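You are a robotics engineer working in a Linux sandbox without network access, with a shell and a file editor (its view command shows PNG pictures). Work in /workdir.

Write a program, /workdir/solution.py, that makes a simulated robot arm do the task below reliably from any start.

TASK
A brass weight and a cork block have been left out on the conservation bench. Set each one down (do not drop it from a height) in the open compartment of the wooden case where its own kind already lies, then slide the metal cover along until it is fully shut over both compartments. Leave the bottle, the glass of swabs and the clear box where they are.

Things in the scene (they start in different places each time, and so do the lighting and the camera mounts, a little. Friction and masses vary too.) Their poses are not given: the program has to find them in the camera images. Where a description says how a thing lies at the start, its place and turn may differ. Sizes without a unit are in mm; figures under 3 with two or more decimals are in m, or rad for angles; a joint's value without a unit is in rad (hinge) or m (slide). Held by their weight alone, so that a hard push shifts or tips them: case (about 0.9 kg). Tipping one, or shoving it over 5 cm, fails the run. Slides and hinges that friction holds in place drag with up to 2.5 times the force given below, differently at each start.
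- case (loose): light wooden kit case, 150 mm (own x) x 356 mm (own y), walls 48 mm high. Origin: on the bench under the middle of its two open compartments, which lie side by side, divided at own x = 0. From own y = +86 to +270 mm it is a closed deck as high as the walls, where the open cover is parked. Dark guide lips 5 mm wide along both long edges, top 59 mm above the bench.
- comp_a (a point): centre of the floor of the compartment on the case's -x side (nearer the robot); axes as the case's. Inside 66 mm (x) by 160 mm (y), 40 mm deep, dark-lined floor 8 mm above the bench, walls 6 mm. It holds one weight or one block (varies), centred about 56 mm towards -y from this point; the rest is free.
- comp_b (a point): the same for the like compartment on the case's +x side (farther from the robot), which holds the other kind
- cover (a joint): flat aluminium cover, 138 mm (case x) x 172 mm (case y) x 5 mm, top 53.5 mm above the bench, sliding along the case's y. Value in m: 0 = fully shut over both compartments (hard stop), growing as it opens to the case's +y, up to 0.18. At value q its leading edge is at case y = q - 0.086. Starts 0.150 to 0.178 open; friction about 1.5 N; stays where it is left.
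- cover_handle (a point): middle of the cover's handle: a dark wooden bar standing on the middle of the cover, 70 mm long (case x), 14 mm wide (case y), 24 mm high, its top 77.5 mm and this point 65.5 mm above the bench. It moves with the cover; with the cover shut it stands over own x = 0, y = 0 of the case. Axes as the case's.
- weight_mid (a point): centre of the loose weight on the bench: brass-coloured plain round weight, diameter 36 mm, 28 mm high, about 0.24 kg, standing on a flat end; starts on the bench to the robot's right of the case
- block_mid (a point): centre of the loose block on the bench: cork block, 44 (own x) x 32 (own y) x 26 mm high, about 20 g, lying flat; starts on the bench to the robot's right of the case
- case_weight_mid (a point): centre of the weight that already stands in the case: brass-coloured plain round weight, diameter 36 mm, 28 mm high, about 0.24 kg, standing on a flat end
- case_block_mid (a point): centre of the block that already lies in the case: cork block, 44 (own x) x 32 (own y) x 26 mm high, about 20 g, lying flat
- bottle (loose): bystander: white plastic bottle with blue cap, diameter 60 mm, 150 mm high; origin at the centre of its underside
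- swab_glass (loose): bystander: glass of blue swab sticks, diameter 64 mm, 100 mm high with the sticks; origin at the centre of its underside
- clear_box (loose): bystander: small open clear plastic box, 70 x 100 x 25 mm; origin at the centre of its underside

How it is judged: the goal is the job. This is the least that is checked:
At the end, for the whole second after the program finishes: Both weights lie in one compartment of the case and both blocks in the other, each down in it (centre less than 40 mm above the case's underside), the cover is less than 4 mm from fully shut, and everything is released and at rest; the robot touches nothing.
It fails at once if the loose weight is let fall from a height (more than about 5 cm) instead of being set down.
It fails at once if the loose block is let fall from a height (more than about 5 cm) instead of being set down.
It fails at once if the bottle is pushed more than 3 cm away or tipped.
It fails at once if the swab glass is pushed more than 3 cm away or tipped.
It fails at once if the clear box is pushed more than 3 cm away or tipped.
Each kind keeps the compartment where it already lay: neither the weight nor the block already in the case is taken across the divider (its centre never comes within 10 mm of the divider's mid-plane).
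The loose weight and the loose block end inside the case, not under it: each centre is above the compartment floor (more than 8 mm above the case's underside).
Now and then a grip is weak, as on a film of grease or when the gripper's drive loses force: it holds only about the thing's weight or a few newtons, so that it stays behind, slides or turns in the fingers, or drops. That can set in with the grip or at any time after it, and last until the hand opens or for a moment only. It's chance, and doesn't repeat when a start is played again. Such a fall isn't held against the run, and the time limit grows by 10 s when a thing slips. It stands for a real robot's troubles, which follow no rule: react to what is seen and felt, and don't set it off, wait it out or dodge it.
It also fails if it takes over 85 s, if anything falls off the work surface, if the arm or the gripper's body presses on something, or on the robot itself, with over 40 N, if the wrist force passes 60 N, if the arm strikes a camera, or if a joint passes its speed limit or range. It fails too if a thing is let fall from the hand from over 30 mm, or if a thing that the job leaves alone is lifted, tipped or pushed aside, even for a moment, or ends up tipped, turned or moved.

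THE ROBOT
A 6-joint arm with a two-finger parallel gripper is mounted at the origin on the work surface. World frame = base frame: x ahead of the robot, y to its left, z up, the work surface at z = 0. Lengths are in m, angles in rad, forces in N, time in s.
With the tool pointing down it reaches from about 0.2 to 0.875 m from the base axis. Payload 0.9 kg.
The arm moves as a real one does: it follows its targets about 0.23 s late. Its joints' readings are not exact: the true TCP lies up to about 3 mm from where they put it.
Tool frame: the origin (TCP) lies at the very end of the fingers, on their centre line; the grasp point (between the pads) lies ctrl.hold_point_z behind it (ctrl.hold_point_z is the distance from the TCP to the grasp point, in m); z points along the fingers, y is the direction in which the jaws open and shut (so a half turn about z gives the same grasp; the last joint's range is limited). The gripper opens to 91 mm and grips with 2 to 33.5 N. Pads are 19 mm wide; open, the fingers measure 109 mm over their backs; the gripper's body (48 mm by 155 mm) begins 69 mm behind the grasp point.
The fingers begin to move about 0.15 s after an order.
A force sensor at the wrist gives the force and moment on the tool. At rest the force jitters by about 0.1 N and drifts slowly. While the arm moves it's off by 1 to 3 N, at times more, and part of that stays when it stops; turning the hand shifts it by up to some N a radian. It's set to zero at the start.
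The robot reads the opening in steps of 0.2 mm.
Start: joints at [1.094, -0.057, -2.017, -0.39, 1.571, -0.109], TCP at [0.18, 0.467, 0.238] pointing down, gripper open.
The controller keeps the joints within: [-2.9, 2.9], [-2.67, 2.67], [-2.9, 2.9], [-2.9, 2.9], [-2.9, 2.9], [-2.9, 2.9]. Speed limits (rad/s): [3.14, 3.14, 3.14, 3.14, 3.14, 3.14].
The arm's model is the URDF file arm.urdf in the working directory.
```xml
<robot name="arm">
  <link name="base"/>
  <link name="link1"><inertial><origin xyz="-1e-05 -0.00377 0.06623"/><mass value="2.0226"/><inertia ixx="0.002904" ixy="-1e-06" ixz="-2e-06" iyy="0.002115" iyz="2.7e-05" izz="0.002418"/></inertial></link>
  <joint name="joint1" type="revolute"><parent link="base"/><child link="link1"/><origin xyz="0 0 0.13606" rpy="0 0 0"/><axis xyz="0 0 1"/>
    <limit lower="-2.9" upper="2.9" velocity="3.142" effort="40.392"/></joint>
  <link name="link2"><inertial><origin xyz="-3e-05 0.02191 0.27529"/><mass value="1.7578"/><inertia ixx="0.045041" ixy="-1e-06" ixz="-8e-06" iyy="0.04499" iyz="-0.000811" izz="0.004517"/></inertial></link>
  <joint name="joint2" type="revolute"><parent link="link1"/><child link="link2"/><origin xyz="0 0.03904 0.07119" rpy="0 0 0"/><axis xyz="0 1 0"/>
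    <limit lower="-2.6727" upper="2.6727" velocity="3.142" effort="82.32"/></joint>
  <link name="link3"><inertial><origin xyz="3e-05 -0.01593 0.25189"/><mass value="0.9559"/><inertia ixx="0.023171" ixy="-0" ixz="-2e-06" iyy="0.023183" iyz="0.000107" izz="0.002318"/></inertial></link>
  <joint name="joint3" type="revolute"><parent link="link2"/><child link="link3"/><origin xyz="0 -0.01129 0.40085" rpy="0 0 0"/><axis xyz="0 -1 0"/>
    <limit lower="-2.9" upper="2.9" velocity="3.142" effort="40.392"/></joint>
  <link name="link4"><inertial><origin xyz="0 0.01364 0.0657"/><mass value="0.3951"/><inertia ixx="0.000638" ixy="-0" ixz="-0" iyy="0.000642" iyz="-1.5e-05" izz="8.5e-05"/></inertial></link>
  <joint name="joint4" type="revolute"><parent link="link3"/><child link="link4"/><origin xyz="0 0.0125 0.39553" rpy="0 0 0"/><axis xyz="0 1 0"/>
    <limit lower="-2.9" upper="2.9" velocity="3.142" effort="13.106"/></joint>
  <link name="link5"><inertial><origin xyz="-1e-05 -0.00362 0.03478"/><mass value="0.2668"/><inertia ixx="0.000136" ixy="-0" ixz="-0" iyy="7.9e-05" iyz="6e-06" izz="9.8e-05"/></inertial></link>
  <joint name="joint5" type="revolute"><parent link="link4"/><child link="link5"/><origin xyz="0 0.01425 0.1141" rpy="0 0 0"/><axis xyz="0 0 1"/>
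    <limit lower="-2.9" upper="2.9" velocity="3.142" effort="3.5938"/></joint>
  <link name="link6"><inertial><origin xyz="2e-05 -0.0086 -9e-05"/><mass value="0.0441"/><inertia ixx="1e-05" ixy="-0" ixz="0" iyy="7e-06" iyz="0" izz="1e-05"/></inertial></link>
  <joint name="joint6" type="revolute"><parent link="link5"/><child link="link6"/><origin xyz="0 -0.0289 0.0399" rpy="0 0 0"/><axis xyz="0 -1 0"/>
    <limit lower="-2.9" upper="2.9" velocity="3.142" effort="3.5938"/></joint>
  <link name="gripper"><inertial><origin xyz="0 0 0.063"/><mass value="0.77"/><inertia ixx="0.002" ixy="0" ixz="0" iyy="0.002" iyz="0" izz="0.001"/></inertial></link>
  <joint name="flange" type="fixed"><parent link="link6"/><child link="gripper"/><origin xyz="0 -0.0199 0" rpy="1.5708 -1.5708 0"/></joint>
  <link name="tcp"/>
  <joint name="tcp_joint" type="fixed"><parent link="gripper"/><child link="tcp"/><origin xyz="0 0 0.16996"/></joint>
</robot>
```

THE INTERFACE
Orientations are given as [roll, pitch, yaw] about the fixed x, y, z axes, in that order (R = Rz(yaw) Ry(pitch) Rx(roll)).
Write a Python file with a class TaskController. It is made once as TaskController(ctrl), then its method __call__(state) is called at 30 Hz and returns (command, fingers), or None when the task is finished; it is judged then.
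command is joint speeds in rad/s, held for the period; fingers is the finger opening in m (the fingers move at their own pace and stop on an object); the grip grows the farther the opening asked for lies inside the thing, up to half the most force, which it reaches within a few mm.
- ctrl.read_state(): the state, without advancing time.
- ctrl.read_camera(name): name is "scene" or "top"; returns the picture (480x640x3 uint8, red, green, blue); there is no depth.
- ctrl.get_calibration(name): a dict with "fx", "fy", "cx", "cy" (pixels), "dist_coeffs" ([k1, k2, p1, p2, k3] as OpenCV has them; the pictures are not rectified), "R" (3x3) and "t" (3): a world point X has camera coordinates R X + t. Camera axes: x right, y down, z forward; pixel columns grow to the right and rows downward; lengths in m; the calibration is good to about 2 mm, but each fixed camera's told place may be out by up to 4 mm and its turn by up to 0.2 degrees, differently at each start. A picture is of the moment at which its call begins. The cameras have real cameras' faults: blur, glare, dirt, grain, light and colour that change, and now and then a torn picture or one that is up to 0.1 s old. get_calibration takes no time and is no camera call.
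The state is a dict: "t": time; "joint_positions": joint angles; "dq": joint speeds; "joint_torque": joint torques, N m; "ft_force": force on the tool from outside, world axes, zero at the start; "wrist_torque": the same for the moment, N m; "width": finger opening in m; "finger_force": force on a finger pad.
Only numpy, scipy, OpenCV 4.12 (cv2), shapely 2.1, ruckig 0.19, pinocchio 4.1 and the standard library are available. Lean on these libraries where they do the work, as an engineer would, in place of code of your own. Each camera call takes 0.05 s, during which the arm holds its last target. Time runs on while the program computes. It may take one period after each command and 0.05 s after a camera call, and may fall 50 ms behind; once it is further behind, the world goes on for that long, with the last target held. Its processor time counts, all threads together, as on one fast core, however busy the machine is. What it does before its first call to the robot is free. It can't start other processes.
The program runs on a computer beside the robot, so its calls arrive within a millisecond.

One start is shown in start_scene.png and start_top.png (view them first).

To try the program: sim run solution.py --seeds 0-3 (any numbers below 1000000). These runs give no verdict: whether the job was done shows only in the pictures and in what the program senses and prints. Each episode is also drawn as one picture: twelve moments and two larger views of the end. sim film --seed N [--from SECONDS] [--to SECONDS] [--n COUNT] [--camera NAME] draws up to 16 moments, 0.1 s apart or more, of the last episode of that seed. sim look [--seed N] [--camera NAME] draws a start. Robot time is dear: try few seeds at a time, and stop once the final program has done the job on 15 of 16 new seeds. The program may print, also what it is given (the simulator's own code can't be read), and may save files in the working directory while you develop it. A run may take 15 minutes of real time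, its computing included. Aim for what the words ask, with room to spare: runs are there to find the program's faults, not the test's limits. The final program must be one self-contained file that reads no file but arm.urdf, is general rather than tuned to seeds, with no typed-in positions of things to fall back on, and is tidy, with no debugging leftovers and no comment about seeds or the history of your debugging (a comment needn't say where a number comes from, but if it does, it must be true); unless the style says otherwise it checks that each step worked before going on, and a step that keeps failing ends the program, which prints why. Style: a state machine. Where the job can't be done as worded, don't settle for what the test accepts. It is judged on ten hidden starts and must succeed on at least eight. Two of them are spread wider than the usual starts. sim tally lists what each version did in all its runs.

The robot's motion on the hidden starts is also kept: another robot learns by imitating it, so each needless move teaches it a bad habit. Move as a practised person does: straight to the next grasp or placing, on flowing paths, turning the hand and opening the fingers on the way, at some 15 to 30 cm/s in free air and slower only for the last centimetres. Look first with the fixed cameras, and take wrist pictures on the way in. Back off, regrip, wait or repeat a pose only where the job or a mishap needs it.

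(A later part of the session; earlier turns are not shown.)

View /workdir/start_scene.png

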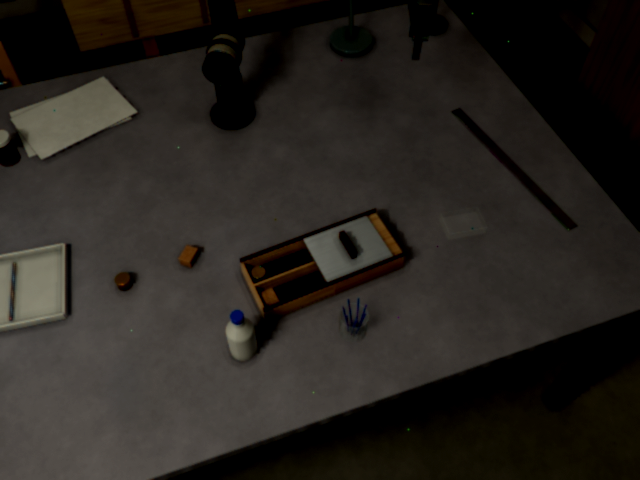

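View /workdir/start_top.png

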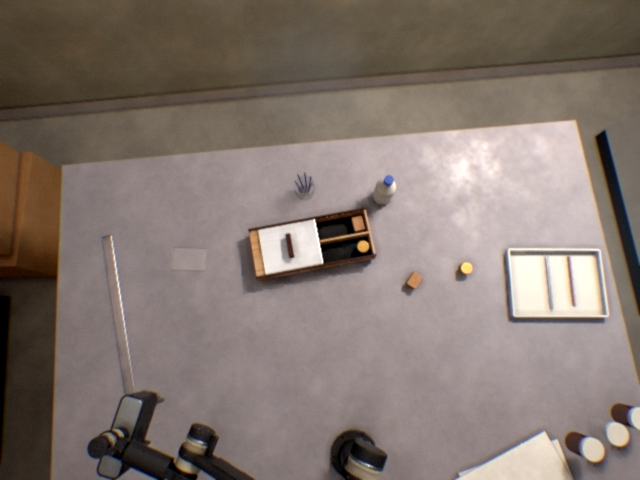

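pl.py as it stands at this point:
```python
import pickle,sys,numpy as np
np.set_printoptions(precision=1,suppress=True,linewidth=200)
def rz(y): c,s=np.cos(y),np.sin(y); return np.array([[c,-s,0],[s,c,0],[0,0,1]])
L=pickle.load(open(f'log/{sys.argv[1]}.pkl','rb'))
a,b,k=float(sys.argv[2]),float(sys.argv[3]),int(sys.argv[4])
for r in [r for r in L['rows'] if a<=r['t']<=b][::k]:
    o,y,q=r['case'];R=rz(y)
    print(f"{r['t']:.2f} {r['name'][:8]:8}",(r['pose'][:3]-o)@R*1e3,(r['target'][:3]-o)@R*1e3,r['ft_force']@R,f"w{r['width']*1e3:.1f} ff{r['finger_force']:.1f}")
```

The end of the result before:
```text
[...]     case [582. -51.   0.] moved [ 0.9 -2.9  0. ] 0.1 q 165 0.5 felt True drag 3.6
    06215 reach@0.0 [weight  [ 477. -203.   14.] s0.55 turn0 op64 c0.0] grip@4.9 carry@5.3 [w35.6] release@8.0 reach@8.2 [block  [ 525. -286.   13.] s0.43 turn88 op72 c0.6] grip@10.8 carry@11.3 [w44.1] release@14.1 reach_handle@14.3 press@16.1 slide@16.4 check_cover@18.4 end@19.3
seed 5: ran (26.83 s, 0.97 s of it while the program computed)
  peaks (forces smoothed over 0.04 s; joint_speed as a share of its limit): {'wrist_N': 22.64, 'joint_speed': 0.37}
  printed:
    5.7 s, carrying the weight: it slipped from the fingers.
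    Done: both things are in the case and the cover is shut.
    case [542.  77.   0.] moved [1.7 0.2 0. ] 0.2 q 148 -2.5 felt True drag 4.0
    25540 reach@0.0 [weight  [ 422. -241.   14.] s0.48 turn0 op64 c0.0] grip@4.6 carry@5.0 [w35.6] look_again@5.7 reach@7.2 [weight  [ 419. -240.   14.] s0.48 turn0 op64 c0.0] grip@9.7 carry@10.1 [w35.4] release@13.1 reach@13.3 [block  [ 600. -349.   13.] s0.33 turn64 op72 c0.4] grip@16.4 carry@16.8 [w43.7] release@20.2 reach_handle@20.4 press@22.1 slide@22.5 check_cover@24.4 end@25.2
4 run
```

```bash
cd /workdir; python3 pl.py 79525 11.4 12.4 2; echo; python3 pl.py 79525 17.2 18.2 2; echo; python3 pl.py 25540 4.9 5.8 2; echo;  python3 pl.py 06215 15.7 18.9 3; ls pics; sim tally
```

```bash
cd /workdir; cp $(ls -t pics/film_*_1.png | head -1) o0.png
```

View /workdir/o0.png

```text
11.41 grip     [-215.  -331.2    7.5] [-215.6 -330.     5. ] [ 1.8  0.9 -0.2] w56.0 ff0.0
11.47 grip     [-215.2 -331.2    7.2] [-215.6 -330.     5. ] [ 1.8  0.6 -0.1] w46.2 ff0.1
11.54 grip     [-215.3 -331.4    7.2] [-215.6 -330.     5. ] [1.5 1.1 0.7] w43.7 ff16.7
11.61 carry    [-215.2 -331.4    7.2] [-215.6 -330.     5.3] [1.5 1.2 0.9] w43.7 ff16.8
11.68 carry    [-215.2 -331.4    7.2] [-215.6 -330.     7.3] [1.7 1.  1.1] w43.7 ff16.7
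11.74 carry    [-215.3 -331.4    7.1] [-215.6 -330.    12.5] [2.  0.8 0.2] w43.9 ff2.3
11.81 carry    [-215.3 -331.3    7.1] [-215.6 -330.    21.4] [ 1.9  0.6 -0. ] w43.9 ff1.2
11.88 carry    [-215.6 -330.4    7.8] [-215.6 -330.    33.9] [ 1.7  1.2 -0.6] w43.9 ff1.2
11.94 carry    [-216.  -330.2   11.5] [-215.1 -329.    49.7] [ 1.8  0.4 -0.4] w43.9 ff1.2
12.01 carry    [-216.4 -329.6   18.2] [-213.3 -325.7   67.3] [ 2.4 -0.1 -1.1] w43.9 ff1.2
12.07 carry    [-216.4 -329.5   28.2] [-210.  -319.3   82.4] [ 2.5  1.5 -1.7] w39.5 ff0.0
12.14 carry    [-216.7 -329.7   41.2] [-207.4 -314.3   92.2] [ 0.9  0.8 -0.8] w22.3 ff0.0
12.21 carry    [-215.1 -327.6   55.7] [-206.3 -312.2   96.4] [1.8 1.2 1.1] w16.8 ff0.0
12.28 look_aga [-212.7 -324.2   69.4] [-206.3 -312.2   96.5] [1.6 1.6 0.1] w15.4 ff0.0
12.34 look_aga [-210.1 -320.4   80.4] [-206.3 -312.2   97.4] [2.1 0.3 0.3] w15.2 ff0.0

17.22 grip     [-213.8 -330.9    7.4] [-214.7 -330.1    5. ] [1.5 1.5 0.1] w56.0 ff0.0
17.28 grip     [-214.  -331.     7.2] [-214.7 -330.1    5. ] [1.9 1.2 0.2] w46.2 ff0.0
17.35 grip     [-214.1 -331.2    7.2] [-214.7 -330.1    5. ] [1.5 1.5 0.4] w43.7 ff16.7
17.42 carry    [-214.1 -331.2    7.1] [-214.7 -330.1    5.3] [1.4 1.6 0.8] w43.7 ff16.7
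17.48 carry    [-214.1 -331.2    7.1] [-214.7 -330.1    7.3] [1.6 1.6 0.5] w43.7 ff16.8
17.55 carry    [-214.1 -331.2    7. ] [-214.7 -330.1   12.5] [1.6 1.2 0.1] w43.9 ff1.7
17.62 carry    [-214.2 -331.1    7. ] [-214.7 -330.1   21.4] [ 1.7  1.1 -0.1] w43.9 ff0.9
17.68 carry    [-214.3 -330.2    7.8] [-214.6 -330.    33.9] [ 1.1  1.4 -0.9] w43.9 ff0.8
17.75 carry    [-214.7 -329.9   11.6] [-214.1 -329.1   49.7] [ 1.7  1.6 -0.3] w43.9 ff0.8
17.82 carry    [-215.3 -329.6   18.2] [-212.4 -325.8   67.3] [ 1.7  1.3 -1.7] w43.9 ff0.8
17.88 carry    [-215.3 -329.5   28.3] [-209.1 -319.4   82.4] [ 2.6  1.4 -0.1] w40.1 ff0.0
17.95 carry    [-215.7 -329.7   41.3] [-206.5 -314.4   92.2] [ 0.7  0.4 -1.1] w22.5 ff0.0
18.02 carry    [-214.1 -327.7   55.7] [-205.4 -312.3   96.4] [1.4 1.3 0.1] w16.8 ff0.0
18.08 look_aga [-211.8 -324.3   69.5] [-205.4 -312.3   96.5] [2.3 1.1 0.2] w15.4 ff0.0
18.15 look_aga [-209.3 -320.5   80.5] [-205.4 -312.3   97.4] [1.8 1.4 0.6] w15.2 ff0.0

4.92 grip     [ -89.3 -328.8    7. ] [ -90.1 -327.7    5. ] [ 3.5 -0.9 -0.2] w38.1 ff0.0
4.99 grip     [ -89.2 -328.8    6.9] [ -90.1 -327.7    5. ] [ 2.9 -0.9  1. ] w35.6 ff16.8
5.06 carry    [ -89.2 -328.8    6.9] [ -90.1 -327.7    5.3] [ 3.1 -0.5  1.7] w35.6 ff16.8
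5.12 carry    [ -89.2 -328.8    6.9] [ -90.1 -327.7    7.3] [ 3.2 -0.7  1.8] w35.6 ff16.8
5.19 carry    [ -89.2 -328.6    6.8] [ -90.1 -327.7   12.5] [ 3.5 -0.7  0.6] w35.4 ff16.8
5.26 carry    [ -89.3 -328.5    6.8] [ -90.1 -327.7   21.4] [ 4.4 -1.2  0.1] w35.4 ff16.8
5.33 carry    [ -90.3 -327.9    7.5] [ -90.  -327.6   33.9] [ 4.1 -0.7 -2.5] w35.4 ff16.8
5.39 carry    [ -90.8 -327.6   11.3] [ -89.6 -326.5   49.7] [ 4.1 -0.4 -3.3] w35.4 ff16.7
5.46 carry    [ -91.5 -327.5   17.9] [ -88.1 -322.4   67.3] [ 3.7 -0.5 -3.5] w35.2 ff16.7
5.53 carry    [ -91.5 -327.4   27.9] [ -85.2 -314.7   82.4] [ 3.1 -0.4 -0.1] w30.4 ff0.0
5.59 carry    [ -90.4 -327.2   41.2] [ -83.  -308.7   92.2] [ 4.2 -1.7 -1. ] w18.7 ff0.0
5.66 carry    [ -88.6 -324.3   55.6] [ -82.  -306.1   96.4] [ 2.7 -1.6 -0.7] w16.0 ff0.0
5.72 look_aga [ -86.4 -320.    69.1] [ -82.  -306.1   96.5] [4.1 0.6 0.8] w15.2 ff0.0
5.79 look_aga [ -84.3 -315.1   80. ] [ -82.1 -306.1   97.4] [ 3.6 -1.4  1. ] w15.0 ff0.0

15.72 reach_ha [ -0.9 156.9  91.6] [ -0.  165.   62.6] [0.2 4.7 0.5] w44.1 ff0.0
15.82 reach_ha [  0.1 161.3  80.6] [ -0.  165.   57.8] [-0.7  4.7 -0.8] w44.1 ff0.0
15.93 reach_ha [  1.4 163.4  71.6] [ -0. 165.  54.] [ 0.4  4.4 -0.1] w44.1 ff0.0
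16.02 reach_ha [  1.7 164.2  64.6] [ -0.  165.   52.5] [-0.5  4.3 -0.5] w44.1 ff0.0
16.12 press    [  1.5 164.5  59.5] [ -0.  165.   52.5] [-0.3  4.9 -0.7] w44.1 ff0.0
16.23 press    [  1.  164.5  56.3] [ -0.  165.   52.5] [-0.8  5.   0.1] w44.1 ff0.0
16.32 press    [  0.  164.3  53.8] [ -0.  165.   52.5] [-2.   3.6  8.3] w44.1 ff4.4
16.43 slide    [  0.  164.3  53.7] [ -0.  165.   52.5] [-3.5  2.9 16. ] w44.1 ff7.9
16.52 slide    [  0.  164.3  53.6] [ -0.  162.7  52.5] [-3.5  3.  19.9] w44.1 ff9.8
16.62 slide    [  0.  164.3  53.6] [ -0.  153.5  52.5] [-3.   3.2 20.2] w44.1 ff10.0
16.73 slide    [  0.  164.2  53.6] [ -0.  138.3  52.5] [-0.6  8.  19.3] w44.1 ff9.7
16.82 slide    [  0.  158.9  53.6] [ -0.  122.3  52.5] [-1.1  8.6 20.5] w44.1 ff9.9
16.93 slide    [  0.  147.9  53.6] [ -0.  106.3  52.5] [-0.6  8.8 20.8] w44.1 ff10.3
17.02 slide    [  0.1 134.1  53.6] [-0.  90.3 52.5] [-0.3  8.9 21.6] w44.1 ff10.6
17.12 slide    [  0.1 119.   53.5] [-0.  74.3 52.5] [-2.8  7.8 21.8] w44.1 ff10.9
17.23 slide    [  0.1 103.3  53.5] [-0.  58.3 52.5] [-1.9  7.9 22.4] w44.1 ff11.1
17.32 slide    [ 0.1 87.4 53.5] [-0.  42.3 52.5] [-1.9  9.3 23.2] w44.1 ff11.1
17.43 slide    [ 0.1 71.4 53.5] [-0.  26.3 52.5] [-2.5  8.2 22.1] w44.1 ff11.2
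17.52 slide    [ 0.2 55.4 53.5] [-0.  11.5 52.5] [-3.8  9.3 22.3] w44.1 ff11.2
17.62 slide    [ 0.2 39.5 53.5] [-0.   3.  52.5] [-3.   7.4 22.1] w44.1 ff11.2
17.73 slide    [ 0.2 25.  53.5] [-0.  -0.1 52.5] [-2.3  8.4 22.2] w44.1 ff11.2
17.82 slide    [ 0.2 14.4 53.5] [-0.  -2.6 52.5] [-2.8  7.  22.9] w44.1 ff11.1
17.93 slide    [ 0.2  7.9 53.5] [-0.  -5.1 52.5] [-2.8  8.1 22.1] w44.1 ff11.1
18.02 slide    [ 0.2  3.6 53.5] [-0.  -7.6 52.5] [-2.5  7.4 22.6] w44.1 ff11.1
18.12 slide    [ 0.2  0.4 53.5] [ -0.  -10.1  52.5] [-1.8  7.9 22.5] w44.1 ff11.1
18.23 slide    [ 0.2 -2.3 53.5] [ -0.  -12.6  52.5] [-2.3  7.6 22.1] w44.1 ff11.1
18.32 slide    [ 0.2 -2.8 53.5] [  0.1 -10.4  52.8] [-2.3 12.2 22.1] w43.9 ff11.1
18.43 check_co [ 0.4 -3.5 53.6] [ 0.2 -2.8 53.6] [-0.4 11.7 21.6] w43.9 ff10.8
18.52 check_co [ 0.4 -3.6 53.6] [ 0.2 -2.8 55.8] [ 0.2  8.3 15.5] w43.9 ff7.8
18.62 check_co [ 0.3 -3.6 53.8] [ 0.2 -2.8 65.1] [3.3 5.3 6.6] w43.9 ff3.4
18.73 check_co [-1.5 -3.9 54.1] [ 0.2 -2.8 82.3] [-0.   4.8 -0.6] w44.1 ff0.0
18.82 check_co [-2.8 -4.  60.1] [  0.2  -2.8 103.2] [-0.5  4.5 -2.1] w44.1 ff0.0
film_13_1.png
film_16_0.png
film_16_1.png
film_16_2.png
film_18_0.png
film_18_2.png
film_22_1.png
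film_22_3.png
film_22_4.png
film_22_5.png
version 1, grab.py: 12 runs, on seeds 0-11; peak wrist force 0 N, highest fall 0 mm, largest shift of a thing to be left alone 0 mm
version 2, mt.py: 1 runs, on seeds 1; peak wrist force 1 N, highest fall 0 mm, largest shift of a thing to be left alone 0 mm
version 3, dev.py: 3 runs, on seeds 0-2; peak wrist force 6 N, highest fall 0 mm, largest shift of a thing to be left alone 23 mm
version 4, dev.py: 2 runs, on seeds 0,2; peak wrist force 19 N, highest fall 0 mm, largest shift of a thing to be left alone 0 mm
version 5, dev.py: 4 runs, on seeds 1,3-5; peak wrist force 24 N, highest fall 0 mm, largest shift of a thing to be left alone 0 mm
The program as it stands hasn't run.
```

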